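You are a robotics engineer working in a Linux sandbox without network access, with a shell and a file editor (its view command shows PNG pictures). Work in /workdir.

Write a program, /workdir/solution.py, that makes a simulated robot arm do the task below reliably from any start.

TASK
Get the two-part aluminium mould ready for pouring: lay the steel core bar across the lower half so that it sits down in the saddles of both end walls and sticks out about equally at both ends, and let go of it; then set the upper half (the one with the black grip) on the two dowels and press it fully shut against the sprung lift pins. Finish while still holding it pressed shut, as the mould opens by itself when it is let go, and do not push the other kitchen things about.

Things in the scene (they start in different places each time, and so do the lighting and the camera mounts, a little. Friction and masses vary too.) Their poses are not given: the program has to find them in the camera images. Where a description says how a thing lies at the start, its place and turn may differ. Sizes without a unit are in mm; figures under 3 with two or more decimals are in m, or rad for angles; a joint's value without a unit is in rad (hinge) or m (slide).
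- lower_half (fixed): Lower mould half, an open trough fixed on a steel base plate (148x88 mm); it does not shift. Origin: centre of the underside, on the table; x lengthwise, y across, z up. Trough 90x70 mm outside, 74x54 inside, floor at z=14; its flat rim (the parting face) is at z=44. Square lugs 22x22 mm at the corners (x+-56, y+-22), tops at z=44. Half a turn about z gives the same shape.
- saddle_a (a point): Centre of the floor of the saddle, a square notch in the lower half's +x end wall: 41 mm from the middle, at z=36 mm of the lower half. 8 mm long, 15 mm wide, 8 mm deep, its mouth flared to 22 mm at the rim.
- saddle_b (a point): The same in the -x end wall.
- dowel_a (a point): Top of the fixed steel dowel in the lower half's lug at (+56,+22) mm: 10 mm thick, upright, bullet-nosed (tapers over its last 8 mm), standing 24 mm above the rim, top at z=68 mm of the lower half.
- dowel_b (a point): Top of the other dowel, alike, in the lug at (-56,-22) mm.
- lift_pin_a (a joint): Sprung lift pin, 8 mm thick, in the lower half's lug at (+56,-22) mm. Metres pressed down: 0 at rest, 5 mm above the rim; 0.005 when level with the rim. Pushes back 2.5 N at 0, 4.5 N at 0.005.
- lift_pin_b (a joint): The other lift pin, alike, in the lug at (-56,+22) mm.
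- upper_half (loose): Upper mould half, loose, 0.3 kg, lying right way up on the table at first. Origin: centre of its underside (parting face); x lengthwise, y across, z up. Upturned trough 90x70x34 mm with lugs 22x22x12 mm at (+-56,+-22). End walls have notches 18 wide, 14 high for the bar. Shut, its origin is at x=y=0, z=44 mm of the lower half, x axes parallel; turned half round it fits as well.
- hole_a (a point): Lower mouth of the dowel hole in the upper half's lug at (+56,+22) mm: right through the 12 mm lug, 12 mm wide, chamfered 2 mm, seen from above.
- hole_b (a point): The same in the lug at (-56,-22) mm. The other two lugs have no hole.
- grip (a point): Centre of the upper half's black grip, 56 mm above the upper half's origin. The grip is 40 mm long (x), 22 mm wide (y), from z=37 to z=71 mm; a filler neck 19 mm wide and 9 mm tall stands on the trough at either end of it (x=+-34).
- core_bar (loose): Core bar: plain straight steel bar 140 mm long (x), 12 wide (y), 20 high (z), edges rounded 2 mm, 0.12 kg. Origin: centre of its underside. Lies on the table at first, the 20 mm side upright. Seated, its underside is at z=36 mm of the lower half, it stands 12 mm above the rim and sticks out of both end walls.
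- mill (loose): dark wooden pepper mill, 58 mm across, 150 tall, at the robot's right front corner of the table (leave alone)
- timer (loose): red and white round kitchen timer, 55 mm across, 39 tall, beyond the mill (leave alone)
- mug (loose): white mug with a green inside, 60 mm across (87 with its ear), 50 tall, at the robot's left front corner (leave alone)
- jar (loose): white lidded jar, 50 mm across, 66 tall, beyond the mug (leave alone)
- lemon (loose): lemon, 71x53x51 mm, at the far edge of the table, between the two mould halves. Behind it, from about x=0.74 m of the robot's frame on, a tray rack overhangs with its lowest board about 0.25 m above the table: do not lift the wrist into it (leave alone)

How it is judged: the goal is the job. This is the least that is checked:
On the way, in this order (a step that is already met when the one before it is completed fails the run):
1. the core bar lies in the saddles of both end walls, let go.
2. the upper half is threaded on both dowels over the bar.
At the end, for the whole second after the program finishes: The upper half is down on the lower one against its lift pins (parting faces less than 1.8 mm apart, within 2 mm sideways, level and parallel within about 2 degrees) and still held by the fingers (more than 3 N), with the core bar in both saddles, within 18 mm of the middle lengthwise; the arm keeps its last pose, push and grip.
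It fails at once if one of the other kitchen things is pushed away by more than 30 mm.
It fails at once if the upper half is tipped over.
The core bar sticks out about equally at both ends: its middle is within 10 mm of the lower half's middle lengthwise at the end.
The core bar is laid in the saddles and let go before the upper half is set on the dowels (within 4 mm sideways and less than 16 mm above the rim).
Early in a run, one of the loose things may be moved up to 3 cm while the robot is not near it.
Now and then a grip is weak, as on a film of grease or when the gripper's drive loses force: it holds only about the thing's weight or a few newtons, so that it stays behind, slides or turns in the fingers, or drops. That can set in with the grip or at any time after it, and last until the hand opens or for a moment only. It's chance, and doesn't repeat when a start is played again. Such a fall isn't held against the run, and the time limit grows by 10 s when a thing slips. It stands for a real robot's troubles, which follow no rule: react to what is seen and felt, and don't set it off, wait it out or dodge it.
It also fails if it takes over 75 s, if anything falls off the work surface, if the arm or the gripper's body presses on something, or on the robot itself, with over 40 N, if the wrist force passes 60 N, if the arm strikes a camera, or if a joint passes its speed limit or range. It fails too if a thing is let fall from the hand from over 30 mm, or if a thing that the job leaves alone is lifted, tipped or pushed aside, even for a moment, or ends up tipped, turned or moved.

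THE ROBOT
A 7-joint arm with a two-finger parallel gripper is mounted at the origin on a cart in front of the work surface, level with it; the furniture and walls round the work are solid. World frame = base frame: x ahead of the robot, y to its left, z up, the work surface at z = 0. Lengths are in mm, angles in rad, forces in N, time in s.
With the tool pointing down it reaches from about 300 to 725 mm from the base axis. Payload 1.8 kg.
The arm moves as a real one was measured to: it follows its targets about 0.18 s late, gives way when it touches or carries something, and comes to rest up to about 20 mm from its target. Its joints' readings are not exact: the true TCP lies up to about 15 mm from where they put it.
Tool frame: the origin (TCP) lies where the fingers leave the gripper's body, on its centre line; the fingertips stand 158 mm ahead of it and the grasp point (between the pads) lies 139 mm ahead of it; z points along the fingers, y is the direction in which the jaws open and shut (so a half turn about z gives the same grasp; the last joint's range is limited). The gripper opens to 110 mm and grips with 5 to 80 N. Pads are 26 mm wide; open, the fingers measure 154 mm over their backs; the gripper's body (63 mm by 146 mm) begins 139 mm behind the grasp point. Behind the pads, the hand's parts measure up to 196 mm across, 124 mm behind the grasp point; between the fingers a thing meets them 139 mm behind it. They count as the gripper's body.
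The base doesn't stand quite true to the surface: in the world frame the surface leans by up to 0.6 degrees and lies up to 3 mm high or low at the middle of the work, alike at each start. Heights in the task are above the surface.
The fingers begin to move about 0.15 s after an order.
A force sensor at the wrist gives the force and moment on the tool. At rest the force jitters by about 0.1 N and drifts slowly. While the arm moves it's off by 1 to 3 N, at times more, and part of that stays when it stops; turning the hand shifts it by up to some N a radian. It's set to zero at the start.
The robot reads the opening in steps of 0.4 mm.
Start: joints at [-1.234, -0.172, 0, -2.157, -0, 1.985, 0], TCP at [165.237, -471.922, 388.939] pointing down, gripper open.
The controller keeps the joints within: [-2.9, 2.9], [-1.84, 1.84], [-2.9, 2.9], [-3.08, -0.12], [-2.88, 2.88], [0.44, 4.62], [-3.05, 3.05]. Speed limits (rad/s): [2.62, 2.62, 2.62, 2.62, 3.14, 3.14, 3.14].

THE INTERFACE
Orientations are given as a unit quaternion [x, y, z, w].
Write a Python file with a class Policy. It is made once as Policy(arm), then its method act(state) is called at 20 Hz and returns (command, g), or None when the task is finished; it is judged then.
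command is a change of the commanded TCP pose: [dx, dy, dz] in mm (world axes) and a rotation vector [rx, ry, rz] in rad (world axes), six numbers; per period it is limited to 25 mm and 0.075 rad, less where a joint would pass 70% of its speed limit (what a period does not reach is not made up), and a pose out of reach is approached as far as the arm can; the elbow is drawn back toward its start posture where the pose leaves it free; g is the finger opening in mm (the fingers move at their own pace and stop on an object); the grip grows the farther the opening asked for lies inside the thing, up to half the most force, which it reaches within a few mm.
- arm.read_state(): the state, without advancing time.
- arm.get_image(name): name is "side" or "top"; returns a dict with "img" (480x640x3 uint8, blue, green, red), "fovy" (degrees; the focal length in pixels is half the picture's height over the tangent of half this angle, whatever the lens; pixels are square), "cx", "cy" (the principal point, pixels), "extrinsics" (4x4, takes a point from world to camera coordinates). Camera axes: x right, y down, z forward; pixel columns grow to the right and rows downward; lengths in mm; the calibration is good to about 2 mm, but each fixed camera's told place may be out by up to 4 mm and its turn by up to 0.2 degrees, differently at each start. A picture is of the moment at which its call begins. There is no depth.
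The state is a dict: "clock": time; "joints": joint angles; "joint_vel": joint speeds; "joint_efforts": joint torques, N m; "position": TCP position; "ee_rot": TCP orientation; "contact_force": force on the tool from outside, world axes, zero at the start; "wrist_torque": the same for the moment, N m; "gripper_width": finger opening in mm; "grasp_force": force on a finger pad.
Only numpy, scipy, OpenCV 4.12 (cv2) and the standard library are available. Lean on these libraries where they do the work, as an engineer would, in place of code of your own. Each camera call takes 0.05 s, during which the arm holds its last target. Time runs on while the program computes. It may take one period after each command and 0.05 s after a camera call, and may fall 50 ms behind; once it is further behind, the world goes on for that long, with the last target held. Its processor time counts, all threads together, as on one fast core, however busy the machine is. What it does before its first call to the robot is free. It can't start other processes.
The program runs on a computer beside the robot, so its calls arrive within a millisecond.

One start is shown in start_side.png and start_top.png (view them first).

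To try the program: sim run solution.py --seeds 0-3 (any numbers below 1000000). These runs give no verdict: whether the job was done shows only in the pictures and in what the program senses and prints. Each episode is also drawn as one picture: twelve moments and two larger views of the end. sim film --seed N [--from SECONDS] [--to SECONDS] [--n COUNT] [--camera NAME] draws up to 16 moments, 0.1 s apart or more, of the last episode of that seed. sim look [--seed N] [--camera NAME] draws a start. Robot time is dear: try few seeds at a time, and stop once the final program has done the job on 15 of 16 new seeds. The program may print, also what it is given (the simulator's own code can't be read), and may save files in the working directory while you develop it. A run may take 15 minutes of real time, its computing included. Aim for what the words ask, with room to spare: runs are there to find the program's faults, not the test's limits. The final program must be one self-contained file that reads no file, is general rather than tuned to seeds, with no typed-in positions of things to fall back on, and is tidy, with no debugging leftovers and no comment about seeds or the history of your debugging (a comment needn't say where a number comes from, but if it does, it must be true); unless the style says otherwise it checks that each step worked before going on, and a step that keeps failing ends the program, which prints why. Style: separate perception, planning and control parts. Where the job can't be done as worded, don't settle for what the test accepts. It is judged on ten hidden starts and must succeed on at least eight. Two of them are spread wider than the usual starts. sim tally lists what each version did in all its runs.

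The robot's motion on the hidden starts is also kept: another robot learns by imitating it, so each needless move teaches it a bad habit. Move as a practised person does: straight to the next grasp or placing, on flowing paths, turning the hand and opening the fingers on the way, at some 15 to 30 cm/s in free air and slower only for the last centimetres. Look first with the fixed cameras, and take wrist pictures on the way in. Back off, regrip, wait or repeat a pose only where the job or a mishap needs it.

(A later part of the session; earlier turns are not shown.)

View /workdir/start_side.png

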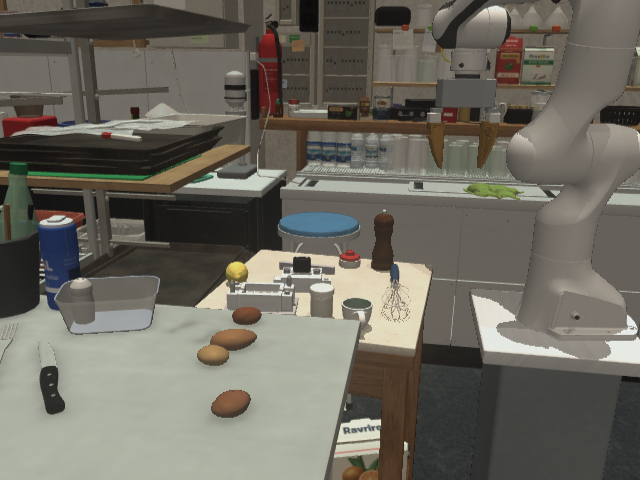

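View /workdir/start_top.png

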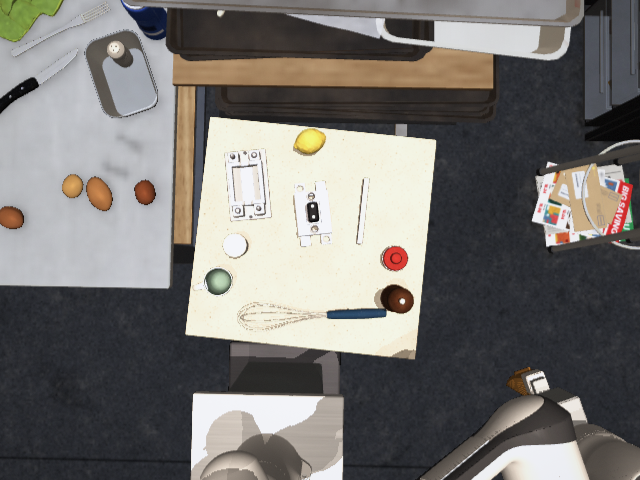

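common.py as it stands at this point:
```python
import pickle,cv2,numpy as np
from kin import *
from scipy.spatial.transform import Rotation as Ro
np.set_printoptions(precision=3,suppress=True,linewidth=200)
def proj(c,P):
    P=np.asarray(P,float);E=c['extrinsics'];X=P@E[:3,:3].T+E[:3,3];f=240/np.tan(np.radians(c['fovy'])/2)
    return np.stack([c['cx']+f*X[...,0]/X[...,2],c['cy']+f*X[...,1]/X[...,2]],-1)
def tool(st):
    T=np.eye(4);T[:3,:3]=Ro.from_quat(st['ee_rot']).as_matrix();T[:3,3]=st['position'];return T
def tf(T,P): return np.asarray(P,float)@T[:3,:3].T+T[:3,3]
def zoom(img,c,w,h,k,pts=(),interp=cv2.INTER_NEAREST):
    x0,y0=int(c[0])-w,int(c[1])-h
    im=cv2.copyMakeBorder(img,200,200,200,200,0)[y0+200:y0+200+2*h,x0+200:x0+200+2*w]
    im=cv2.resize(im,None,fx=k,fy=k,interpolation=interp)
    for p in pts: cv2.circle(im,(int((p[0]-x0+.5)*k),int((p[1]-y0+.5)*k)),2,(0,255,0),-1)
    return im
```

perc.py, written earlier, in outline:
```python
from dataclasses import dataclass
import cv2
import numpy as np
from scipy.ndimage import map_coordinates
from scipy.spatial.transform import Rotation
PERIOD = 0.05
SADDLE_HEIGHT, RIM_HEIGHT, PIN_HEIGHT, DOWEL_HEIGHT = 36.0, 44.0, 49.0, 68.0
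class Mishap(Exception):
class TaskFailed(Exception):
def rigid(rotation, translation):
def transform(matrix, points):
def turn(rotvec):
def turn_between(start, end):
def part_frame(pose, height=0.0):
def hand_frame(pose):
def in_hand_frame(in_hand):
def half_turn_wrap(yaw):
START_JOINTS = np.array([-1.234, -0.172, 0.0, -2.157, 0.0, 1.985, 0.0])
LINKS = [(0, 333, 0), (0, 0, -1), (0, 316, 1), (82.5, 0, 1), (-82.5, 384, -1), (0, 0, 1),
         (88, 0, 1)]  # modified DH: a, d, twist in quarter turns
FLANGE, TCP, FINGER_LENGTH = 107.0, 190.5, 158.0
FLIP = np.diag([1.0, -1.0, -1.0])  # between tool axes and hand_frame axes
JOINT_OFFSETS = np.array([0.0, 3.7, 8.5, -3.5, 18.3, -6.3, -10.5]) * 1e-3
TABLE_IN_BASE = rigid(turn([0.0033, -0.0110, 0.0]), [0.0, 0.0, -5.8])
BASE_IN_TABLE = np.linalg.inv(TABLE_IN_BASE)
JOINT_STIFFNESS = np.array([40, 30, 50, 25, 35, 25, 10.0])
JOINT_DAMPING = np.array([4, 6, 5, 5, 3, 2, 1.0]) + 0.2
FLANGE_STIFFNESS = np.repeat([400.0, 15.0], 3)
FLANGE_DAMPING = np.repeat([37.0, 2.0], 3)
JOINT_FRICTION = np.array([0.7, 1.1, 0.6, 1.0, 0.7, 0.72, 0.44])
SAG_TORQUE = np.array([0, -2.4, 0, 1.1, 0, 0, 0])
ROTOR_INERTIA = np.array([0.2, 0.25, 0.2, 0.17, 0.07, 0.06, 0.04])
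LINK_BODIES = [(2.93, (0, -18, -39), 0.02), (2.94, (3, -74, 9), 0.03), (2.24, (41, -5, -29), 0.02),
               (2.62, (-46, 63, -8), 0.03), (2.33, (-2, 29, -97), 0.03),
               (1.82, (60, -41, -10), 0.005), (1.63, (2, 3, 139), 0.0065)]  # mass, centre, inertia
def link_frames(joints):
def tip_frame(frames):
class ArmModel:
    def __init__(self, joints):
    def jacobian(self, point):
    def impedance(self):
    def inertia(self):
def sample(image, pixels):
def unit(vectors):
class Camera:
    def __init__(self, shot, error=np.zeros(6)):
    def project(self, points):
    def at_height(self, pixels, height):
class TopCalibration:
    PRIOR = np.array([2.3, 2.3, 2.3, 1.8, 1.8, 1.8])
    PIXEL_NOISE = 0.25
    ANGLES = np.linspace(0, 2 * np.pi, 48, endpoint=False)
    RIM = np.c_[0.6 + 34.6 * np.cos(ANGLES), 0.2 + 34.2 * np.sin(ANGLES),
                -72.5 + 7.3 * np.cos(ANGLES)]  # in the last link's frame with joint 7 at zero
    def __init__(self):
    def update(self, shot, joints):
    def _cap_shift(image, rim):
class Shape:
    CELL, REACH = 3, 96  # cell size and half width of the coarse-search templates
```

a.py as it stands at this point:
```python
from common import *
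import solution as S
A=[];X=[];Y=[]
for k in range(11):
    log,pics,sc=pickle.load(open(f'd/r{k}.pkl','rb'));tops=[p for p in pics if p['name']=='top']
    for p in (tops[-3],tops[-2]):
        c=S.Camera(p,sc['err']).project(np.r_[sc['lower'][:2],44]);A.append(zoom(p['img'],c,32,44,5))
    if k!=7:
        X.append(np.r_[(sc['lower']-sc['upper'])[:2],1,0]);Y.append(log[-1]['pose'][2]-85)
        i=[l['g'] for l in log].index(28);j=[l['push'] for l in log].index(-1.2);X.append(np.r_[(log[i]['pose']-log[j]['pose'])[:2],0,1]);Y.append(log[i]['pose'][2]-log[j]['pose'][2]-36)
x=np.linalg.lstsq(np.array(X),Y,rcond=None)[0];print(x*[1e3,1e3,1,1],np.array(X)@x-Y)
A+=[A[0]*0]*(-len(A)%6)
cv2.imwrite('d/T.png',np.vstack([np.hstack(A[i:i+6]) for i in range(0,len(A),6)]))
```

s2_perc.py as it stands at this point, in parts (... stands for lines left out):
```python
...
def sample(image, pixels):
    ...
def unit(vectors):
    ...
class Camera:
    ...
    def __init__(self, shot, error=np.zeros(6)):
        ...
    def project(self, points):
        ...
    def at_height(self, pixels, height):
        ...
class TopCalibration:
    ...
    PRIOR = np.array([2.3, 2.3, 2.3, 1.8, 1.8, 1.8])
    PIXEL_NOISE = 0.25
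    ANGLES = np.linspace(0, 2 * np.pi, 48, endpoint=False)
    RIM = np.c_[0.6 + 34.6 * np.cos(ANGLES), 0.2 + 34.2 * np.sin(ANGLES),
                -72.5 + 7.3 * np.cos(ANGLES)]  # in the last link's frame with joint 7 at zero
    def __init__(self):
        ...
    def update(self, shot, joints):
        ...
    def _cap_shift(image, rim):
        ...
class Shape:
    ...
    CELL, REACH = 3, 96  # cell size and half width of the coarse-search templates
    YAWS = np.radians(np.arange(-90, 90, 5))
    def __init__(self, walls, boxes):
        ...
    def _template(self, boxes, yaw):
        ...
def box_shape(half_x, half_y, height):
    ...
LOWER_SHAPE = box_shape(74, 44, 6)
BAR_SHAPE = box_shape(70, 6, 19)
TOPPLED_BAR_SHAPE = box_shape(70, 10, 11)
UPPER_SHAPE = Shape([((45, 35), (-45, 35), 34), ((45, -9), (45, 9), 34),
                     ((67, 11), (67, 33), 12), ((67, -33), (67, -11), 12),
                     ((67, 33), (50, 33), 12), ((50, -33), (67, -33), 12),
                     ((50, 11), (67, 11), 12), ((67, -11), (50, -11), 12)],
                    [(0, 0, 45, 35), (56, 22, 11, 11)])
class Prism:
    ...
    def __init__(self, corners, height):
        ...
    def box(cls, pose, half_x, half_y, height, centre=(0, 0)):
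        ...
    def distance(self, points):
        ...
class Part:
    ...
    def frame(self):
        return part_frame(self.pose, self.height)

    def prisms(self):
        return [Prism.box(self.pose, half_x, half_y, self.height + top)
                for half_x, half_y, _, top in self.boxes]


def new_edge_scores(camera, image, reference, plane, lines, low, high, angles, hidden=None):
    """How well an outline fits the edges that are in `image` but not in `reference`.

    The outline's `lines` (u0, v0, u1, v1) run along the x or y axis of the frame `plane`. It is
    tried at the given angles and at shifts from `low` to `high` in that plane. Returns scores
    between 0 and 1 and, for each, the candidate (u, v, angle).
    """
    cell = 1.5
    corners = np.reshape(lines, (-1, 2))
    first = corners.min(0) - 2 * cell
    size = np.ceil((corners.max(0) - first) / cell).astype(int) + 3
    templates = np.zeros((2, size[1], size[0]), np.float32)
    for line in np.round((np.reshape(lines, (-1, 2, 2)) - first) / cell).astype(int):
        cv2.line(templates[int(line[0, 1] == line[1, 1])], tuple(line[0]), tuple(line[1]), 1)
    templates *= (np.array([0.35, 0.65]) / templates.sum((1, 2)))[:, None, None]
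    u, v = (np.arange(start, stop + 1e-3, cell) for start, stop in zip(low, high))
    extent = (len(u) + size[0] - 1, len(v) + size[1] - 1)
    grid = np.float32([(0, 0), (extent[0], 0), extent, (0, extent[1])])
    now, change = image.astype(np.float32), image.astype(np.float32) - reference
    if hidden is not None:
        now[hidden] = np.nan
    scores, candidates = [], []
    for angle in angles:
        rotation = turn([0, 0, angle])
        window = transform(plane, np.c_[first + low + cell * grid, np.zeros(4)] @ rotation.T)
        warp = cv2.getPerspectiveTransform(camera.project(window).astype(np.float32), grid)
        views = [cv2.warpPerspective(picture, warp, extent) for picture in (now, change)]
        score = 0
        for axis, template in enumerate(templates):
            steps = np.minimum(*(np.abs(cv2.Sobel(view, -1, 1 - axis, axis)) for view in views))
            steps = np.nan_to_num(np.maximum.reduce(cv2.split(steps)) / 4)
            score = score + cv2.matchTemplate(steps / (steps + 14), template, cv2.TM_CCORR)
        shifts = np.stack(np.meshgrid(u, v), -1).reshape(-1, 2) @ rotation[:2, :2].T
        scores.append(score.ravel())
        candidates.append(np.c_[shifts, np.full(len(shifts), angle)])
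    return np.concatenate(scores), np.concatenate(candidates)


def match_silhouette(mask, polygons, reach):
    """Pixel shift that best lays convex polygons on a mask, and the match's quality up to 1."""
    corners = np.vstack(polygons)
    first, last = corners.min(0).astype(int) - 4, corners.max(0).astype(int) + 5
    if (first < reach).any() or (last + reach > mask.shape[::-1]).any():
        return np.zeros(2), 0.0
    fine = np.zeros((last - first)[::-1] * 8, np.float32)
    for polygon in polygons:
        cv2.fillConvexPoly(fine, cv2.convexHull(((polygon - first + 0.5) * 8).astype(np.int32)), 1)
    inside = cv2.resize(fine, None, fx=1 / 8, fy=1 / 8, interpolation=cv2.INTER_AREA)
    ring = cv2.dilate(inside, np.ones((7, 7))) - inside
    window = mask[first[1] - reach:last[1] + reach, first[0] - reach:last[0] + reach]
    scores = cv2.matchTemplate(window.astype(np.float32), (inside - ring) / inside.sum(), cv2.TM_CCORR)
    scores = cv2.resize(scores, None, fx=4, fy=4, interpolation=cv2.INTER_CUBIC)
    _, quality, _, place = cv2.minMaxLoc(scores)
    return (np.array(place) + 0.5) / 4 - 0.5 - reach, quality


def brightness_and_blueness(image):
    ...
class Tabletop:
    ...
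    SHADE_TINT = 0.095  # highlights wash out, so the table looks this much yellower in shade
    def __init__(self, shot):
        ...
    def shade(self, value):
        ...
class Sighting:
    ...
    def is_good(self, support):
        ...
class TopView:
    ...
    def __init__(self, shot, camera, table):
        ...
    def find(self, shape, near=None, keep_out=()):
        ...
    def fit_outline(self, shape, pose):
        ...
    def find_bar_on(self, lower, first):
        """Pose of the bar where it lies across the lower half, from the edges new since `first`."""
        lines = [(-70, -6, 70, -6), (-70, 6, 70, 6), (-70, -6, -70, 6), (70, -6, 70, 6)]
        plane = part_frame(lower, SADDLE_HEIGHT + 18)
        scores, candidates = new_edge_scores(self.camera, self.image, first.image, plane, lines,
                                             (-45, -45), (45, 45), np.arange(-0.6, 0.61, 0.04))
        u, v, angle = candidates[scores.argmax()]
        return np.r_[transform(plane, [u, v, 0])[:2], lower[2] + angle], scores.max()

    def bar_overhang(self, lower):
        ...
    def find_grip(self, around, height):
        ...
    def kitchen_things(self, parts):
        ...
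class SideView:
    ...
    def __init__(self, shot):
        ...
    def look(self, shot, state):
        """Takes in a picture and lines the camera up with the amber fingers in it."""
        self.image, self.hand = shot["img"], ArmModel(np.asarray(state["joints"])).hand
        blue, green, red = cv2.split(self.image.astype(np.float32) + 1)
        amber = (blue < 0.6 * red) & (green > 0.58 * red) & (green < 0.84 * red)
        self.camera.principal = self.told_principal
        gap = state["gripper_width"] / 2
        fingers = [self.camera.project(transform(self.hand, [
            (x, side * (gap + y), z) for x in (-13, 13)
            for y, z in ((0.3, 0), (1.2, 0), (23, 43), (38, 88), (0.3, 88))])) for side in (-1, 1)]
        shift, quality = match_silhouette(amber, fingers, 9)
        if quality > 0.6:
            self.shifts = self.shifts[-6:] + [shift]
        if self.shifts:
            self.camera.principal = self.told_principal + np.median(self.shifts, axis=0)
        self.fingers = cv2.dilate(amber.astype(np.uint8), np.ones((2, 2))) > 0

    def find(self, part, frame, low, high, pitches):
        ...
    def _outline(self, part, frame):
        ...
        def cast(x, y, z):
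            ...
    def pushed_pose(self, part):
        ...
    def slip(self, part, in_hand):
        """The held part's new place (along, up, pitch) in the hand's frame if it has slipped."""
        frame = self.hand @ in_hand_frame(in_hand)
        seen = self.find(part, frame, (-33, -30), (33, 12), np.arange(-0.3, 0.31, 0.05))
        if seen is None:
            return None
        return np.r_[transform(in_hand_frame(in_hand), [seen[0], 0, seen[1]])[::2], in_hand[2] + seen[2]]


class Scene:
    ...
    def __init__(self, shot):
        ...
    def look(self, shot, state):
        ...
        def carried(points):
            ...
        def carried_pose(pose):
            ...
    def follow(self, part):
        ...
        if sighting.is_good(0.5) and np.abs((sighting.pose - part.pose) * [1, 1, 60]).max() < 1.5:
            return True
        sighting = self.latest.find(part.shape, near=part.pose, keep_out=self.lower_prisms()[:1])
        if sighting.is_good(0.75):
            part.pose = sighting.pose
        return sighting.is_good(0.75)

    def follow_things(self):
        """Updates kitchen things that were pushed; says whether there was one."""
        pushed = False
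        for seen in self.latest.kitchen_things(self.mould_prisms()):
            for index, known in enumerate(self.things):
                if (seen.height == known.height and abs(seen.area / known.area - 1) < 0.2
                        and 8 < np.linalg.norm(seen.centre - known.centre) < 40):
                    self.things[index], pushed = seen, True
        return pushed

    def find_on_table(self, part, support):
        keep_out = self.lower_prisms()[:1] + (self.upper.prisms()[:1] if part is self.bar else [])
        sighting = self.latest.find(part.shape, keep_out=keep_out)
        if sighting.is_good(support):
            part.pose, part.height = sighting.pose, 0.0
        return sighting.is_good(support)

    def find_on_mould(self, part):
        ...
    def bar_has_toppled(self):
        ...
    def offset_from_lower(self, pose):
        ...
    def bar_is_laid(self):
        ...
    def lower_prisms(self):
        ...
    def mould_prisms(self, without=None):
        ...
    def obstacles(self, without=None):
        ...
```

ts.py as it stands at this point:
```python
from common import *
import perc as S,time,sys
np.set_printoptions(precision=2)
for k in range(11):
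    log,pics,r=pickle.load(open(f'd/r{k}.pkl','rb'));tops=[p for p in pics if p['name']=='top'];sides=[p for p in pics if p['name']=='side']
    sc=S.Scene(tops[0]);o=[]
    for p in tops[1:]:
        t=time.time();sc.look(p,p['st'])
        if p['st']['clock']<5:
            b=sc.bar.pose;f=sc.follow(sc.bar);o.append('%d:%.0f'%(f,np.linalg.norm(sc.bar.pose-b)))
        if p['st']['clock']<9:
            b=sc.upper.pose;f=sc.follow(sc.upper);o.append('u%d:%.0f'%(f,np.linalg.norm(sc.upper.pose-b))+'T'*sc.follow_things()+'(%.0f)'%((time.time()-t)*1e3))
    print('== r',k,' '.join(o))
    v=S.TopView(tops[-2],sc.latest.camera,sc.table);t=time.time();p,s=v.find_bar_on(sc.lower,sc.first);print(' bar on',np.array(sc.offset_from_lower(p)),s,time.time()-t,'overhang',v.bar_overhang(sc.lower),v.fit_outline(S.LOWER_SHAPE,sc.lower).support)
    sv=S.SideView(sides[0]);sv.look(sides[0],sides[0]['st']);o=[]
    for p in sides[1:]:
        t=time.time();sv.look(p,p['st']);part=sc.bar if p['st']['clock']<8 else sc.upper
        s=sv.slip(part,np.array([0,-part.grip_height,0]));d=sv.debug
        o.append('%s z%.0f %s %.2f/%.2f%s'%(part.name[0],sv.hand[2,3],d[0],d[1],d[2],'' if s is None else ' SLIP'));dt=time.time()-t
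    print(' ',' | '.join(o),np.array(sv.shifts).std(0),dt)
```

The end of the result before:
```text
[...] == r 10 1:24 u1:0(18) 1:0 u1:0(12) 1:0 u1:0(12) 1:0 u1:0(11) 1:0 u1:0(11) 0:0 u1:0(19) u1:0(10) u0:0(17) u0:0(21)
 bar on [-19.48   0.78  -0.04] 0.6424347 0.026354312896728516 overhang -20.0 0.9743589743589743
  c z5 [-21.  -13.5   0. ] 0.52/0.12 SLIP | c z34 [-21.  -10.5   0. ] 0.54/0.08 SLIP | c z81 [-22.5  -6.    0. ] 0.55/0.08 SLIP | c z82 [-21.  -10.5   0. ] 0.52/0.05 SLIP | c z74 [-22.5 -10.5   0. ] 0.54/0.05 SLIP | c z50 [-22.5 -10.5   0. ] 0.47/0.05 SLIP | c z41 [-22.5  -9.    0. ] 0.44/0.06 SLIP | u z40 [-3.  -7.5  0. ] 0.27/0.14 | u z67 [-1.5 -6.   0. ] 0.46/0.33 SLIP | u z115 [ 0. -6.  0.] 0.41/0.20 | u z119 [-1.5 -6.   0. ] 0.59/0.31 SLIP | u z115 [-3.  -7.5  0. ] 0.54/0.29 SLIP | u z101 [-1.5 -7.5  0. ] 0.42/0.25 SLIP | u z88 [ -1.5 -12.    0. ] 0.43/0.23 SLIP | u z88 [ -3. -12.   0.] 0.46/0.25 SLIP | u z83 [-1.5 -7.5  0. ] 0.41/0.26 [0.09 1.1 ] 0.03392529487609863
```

```bash
cd /workdir; cat > a.py <<'E'
from common import *
import perc as S
A=[];B=[]
for k in range(11):
    log,pics,r=pickle.load(open(f'd/r{k}.pkl','rb'));sides=[p for p in pics if p['name']=='side']
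    B.append(cv2.addWeighted(sides[0]['img'],.5,255-sides[-1]['img'],.5,0)[200:340,200:440])
    if k in(7,9,10):continue
    for i in(3,4,5,10,12,13):
        p=sides[i];I=p['img'].astype(np.float32)+8;R=sides[0]['img'].astype(np.float32)+8
        L=np.log(I/R);v=L.mean(2);c=L[...,0]-L[...,2]
        ci=np.log(I[...,0]/I[...,2]);cr=ci-c
        im=np.dstack([np.clip(128+c*700,0,255)]*3).astype(np.uint8);im[...,2]=np.clip(abs(v)*700,0,255)
        q=proj(p,tf(tool(p['st']),(0,0,160)));A.append(np.vstack([zoom(x,q+[0,4],40,20,4) for x in(p['img'],im)]))
cv2.imwrite('d/S.png',np.vstack([np.hstack(A[i:i+6]) for i in range(0,36,6)]))
B.append(B[0]*0);cv2.imwrite('d/T.png',cv2.resize(np.vstack([np.hstack(B[i:i+4]) for i in range(0,12,4)]),None,fx=2,fy=2))
E
python3 a.py
```

View /workdir/d/S.png

View /workdir/d/T.png

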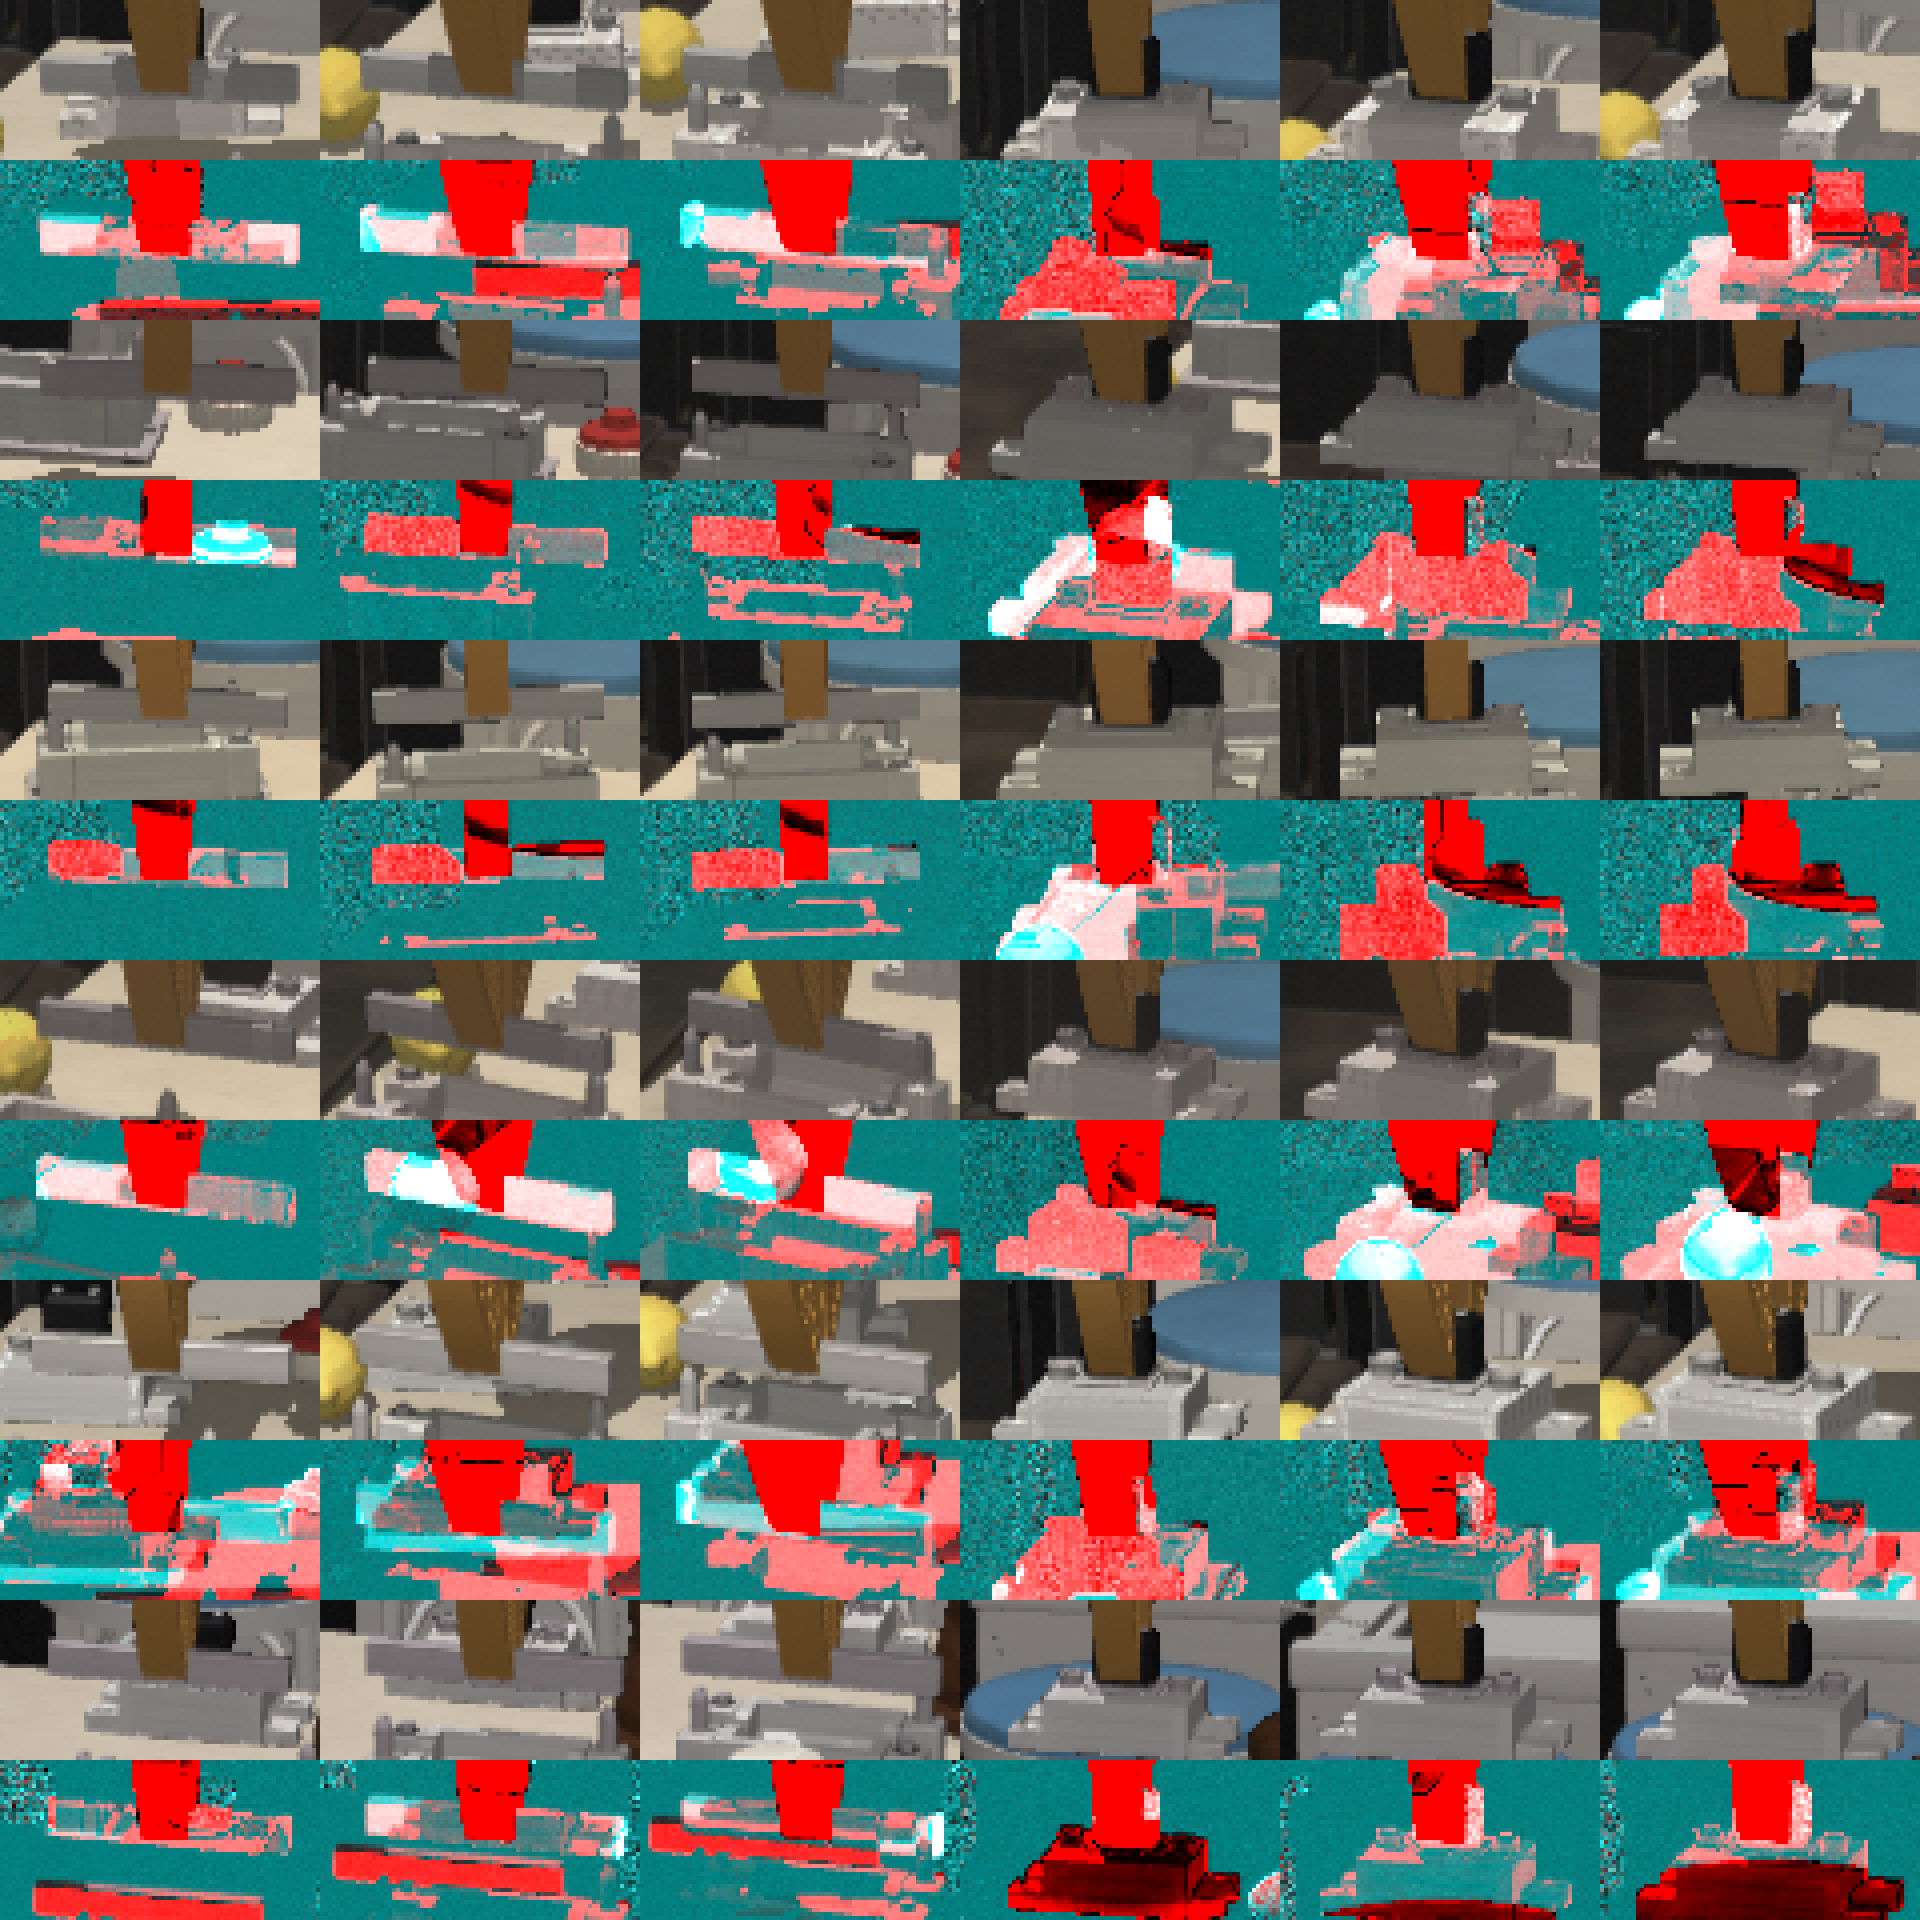

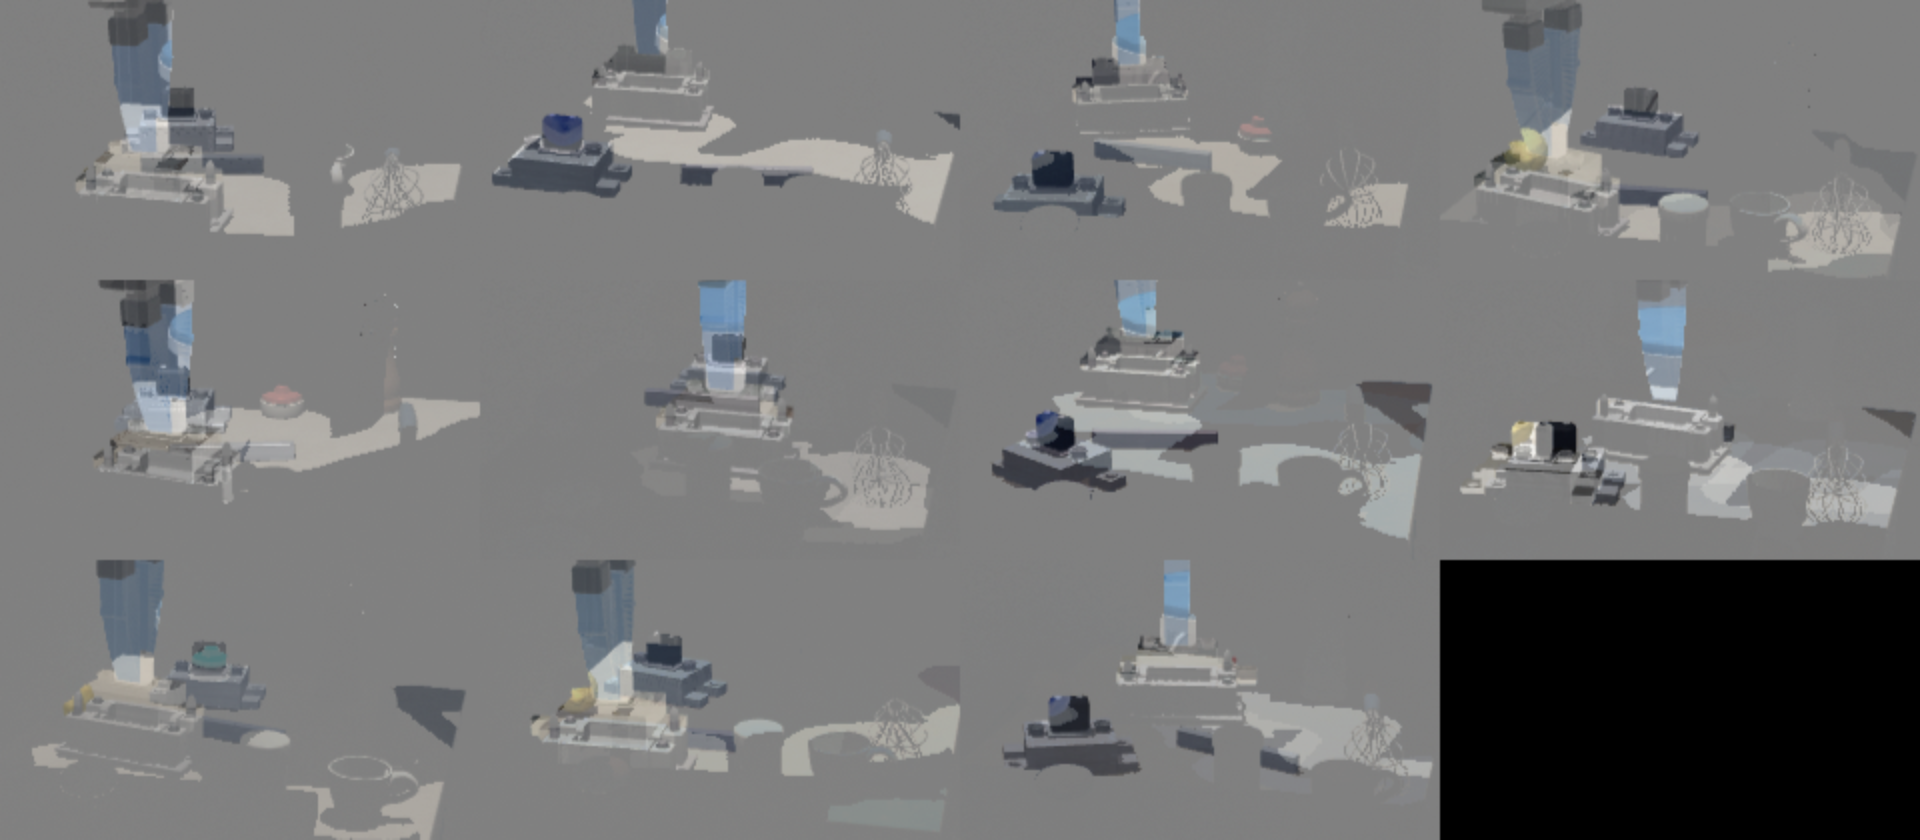

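```bash
cd /workdir; python3 - <<'E'
s=open('s2_perc.py').read()
a=s.index("    def follow_things");b=s.index("    def find_on_table");s=s[:a]+s[b:]
s=s.replace("def match_silhouette(mask, polygons, reach):","def match_silhouette(mask, polygons, reach, skip_rows=0):")
s=s.replace('''    ring = cv2.dilate(inside, np.ones((7, 7))) - inside
''','''    ring = cv2.dilate(inside, np.ones((7, 7))) - inside
    inside[:skip_rows] = ring[:skip_rows] = 0
''').replace("match_silhouette(amber, fingers, 9)","match_silhouette(amber, fingers, 9, skip_rows=20)")
s=s.replace("steps / (steps + 14)","steps / (steps + KK)").replace("def new_edge_scores","import os;KK=float(os.environ.get('KK',8))\ndef new_edge_scores")
s=s.replace('''        seen = self.find(part, frame, (-33, -30), (33, 12), np.arange(-0.3, 0.31, 0.05))
''','''        lowest = part.grip_height - part.boxes[-1][3] + 1  # any lower, it would have dropped
        rise = -part.grip_height - in_hand[1]
        seen = self.find(part, frame, (-33, rise + lowest), (33, rise + 5), np.arange(-0.3, 0.31, 0.05))
''')
s=s.replace('''        u, v, angle = candidates[scores.argmax()]
        return np.r_[transform(plane, [u, v, 0])[:2], lower[2] + angle], scores.max()
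''','''        good = candidates[scores > scores.max() - 0.06]
        poses = [np.r_[transform(plane, [u, v, 0])[:2], lower[2] + angle] for u, v, angle in good[:200]]
        spine = [(x, 0, plane[2, 3]) for x in range(-60, 61, 10)]
        shine = np.array([sample(self.value, self.camera.project(transform(part_frame(pose), spine))).mean()
                          for pose in poses])
        lit = shine > 0.9 * shine.max()  # the bar's shadow has the same outline
        return poses[np.argmax(lit * scores[scores > scores.max() - 0.06][:200])], scores.max()
''')
open('s2_perc.py','w').write(s)
s=open('ts.py').read().replace("+'T'*sc.follow_things()","").replace("print('== r',k,' '.join(o))","print('== r',k)").replace("        o.append('%s z%.0f","        if sv.hand[2,3]-part.grip_height>50:o.append('%s z%.0f")
open('ts.py','w').write(s)
E
cat s1_head.py s2_perc.py > perc.py; OMP_NUM_THREADS=1 python3 ts.py
```

```text
== r 0
 bar on [4.5 0.  0. ] 0.74660933 0.030428409576416016 overhang 0.0 0.9743589743589743
  c z79 [ 0.  -2.5  0. ] 0.68/0.65 | c z83 [ 0. -1.  0.] 0.69/0.69 | c z63 [ 0. -1.  0.] 0.53/0.53 | u z110 [-1.5 -0.5  0. ] 0.56/0.56 | u z118 [ 0.  -0.5  0. ] 0.55/0.55 | u z118 [ 0.  -0.5  0. ] 0.59/0.59 | u z107 [ 0.  -0.5  0. ] 0.54/0.54 | u z93 [-0.  1.  0.] 0.56/0.56 [0.09 0.17] 0.038448333740234375
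== r 1
 bar on [3.  1.5 0. ] 0.7224679 0.038391828536987305 overhang 0.0 0.967948717948718
  c z81 [ 0. -1.  0.] 0.63/0.63 | c z82 [ 0.  -2.5  0. ] 0.63/0.59 | c z80 [ 0.  -2.5  0. ] 0.61/0.60 | c z62 [-1.5 -2.5  0. ] 0.60/0.58 | u z115 [-0.  1.  0.] 0.42/0.42 | u z118 [-1.5  2.5  0. ] 0.44/0.43 | u z119 [-1.5  2.5  0. ] 0.53/0.52 | u z107 [-1.5  2.5  0. ] 0.50/0.49 | u z94 [-1.5  1.   0. ] 0.45/0.45 [0.13 0.11] 0.034751176834106445
== r 2
 bar on [ 3.  -1.5  0. ] 0.7618882 0.02966022491455078 overhang 0.0 0.9807692307692307
  c z80 [ 0. -1.  0.] 0.57/0.57 | c z82 [ 0. -1.  0.] 0.64/0.64 | c z70 [-1.5 -1.   0. ] 0.62/0.62 | u z115 [-1.5  2.5  0. ] 0.44/0.44 | u z119 [-1.5  2.5  0. ] 0.46/0.44 | u z120 [-3.   2.5  0. ] 0.54/0.48 | u z113 [-1.5  2.5  0. ] 0.56/0.55 | u z101 [-1.5  2.5  0. ] 0.54/0.51 [0.18 0.16] 0.03158402442932129
== r 3
 bar on [4.5 0.  0. ] 0.7564684 0.02969813346862793 overhang 0.0 0.967948717948718
  c z80 [ 0.  -2.5  0. ] 0.59/0.57 | c z80 [-1.5 -1.   0. ] 0.58/0.58 | c z62 [-1.5 -1.   0. ] 0.54/0.54 | u z115 [ 0. -2.  0.] 0.53/0.53 | u z118 [ 0. -2.  0.] 0.49/0.49 | u z119 [ 0. -2.  0.] 0.53/0.53 | u z113 [-1.5 -0.5  0. ] 0.51/0.51 | u z100 [ 0.  -0.5  0. ] 0.53/0.53 [0.11 0.12] 0.04153037071228027
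== r 4
 bar on [3.  1.5 0. ] 0.78336334 0.03375077247619629 overhang 0.0 0.7564102564102564
  c z79 [ 0. -1.  0.] 0.61/0.61 | c z82 [ 0. -1.  0.] 0.50/0.50 | c z67 [ 0.12 -2.5   0.05] 0.56/0.53 | u z115 [ 0.  -0.5  0. ] 0.56/0.56 | u z119 [ 0.  -0.5  0. ] 0.53/0.53 | u z118 [-0.  1.  0.] 0.51/0.51 | u z112 [-0.  1.  0.] 0.53/0.53 | u z97 [-0.  1.  0.] 0.54/0.54 [0.16 0.22] 0.037766218185424805
== r 5
 bar on [ 1.5 -3.   0. ] 0.7515058 0.026365041732788086 overhang 0.0 1.0
  c z80 [-1.5 -1.   0. ] 0.61/0.61 | c z84 [ 0. -1.  0.] 0.45/0.45 | c z72 [ 3. -1.  0.] 0.57/0.52 | u z132 [-1.5 -0.5  0. ] 0.59/0.59 | u z189 [-1.5 -0.5  0. ] 0.53/0.53 | u z202 [-3.  -0.5  0. ] 0.55/0.54 | u z200 [-1.5 -0.5  0. ] 0.58/0.58 | u z158 [-1.5 -2.   0. ] 0.49/0.49 | u z108 [-1.5 -0.5  0. ] 0.46/0.46 | u z93 [ 0.17 -3.5   0.05] 0.48/0.48 [0.13 0.09] 0.025854110717773438
== r 6
 bar on [-0.  0.  0.] 0.76381147 0.03036665916442871 overhang 0.0 0.967948717948718
  c z81 [-0.02  0.5   0.05] 0.62/0.61 | c z81 [-1.5 -1.   0. ] 0.58/0.58 | c z67 [-0.   0.5  0. ] 0.61/0.61 | u z115 [-1.5  1.   0. ] 0.49/0.49 | u z119 [-27.55 -25.88   0.1 ] 0.40/0.38 | u z120 [-0.  1.  0.] 0.53/0.53 | u z114 [-0.  1.  0.] 0.49/0.49 | u z104 [-0.  1.  0.] 0.51/0.51 [0.09 0.16] 0.03336834907531738
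== r 7
 bar on [3.  1.5 0. ] 0.78138876 0.03527951240539551 overhang 0.0 0.9807692307692307
  c z79 [-3.  -2.5  0. ] 0.51/0.39 SLIP | c z83 [-1.5 -2.5  0. ] 0.59/0.52 | c z68 [-1.5 -2.5  0. ] 0.69/0.61 | u z116 [-28.3  -33.61   0.15] 0.37/0.14 | u z119 [-30.  -5.   0.] 0.33/0.24 | u z112 [-19.5  -3.5   0. ] 0.33/0.30 | u z98 [ -7.5 -15.5   0. ] 0.28/0.09 [0.12 0.42] 0.033530473709106445
== r 8
 bar on [ 1.5 -1.5  0. ] 0.73034376 0.027547359466552734 overhang 0.0 0.8461538461538461
  c z80 [-1.5 -4.   0. ] 0.65/0.45 SLIP | c z81 [ 0. -4.  0.] 0.64/0.55 | c z66 [ 0. -4.  0.] 0.55/0.46 | u z115 [ 0. -2.  0.] 0.50/0.50 | u z119 [ 1.5 -2.   0. ] 0.49/0.49 | u z113 [ 0. -2.  0.] 0.45/0.45 | u z101 [ 0. -2.  0.] 0.44/0.44 [0. 0.] 0.036561012268066406
== r 9
 bar on [16.5 -3.   0. ] 0.7793403 0.029808759689331055 overhang 18.5 0.967948717948718
  c z79 [15. -1.  0.] 0.65/0.37 SLIP | c z80 [15. -1.  0.] 0.63/0.37 SLIP | c z62 [16.5 -2.5  0. ] 0.58/0.33 SLIP | u z115 [-1.5 -0.5  0. ] 0.52/0.52 | u z118 [-1.5 -0.5  0. ] 0.48/0.48 | u z119 [ 0.  -0.5  0. ] 0.52/0.52 | u z111 [-0.  1.  0.] 0.55/0.55 | u z99 [-1.5 -0.5  0. ] 0.52/0.52 [0.09 0.  ] 0.03909158706665039
== r 10
 bar on [-19.48   0.78  -0.04] 0.741655 0.03193473815917969 overhang -20.0 0.9743589743589743
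  c z81 [-21.   -5.5   0. ] 0.65/0.14 SLIP | c z82 [-21.   -2.5   0. ] 0.59/0.24 SLIP | c z74 [-22.5  -2.5   0. ] 0.59/0.28 SLIP | u z115 [-0.  1.  0.] 0.47/0.47 | u z119 [-1.5  1.   0. ] 0.66/0.66 | u z115 [-1.5  1.   0. ] 0.61/0.61 | u z101 [-1.5  1.   0. ] 0.50/0.50 [0.18 0.25] 0.031226634979248047
```

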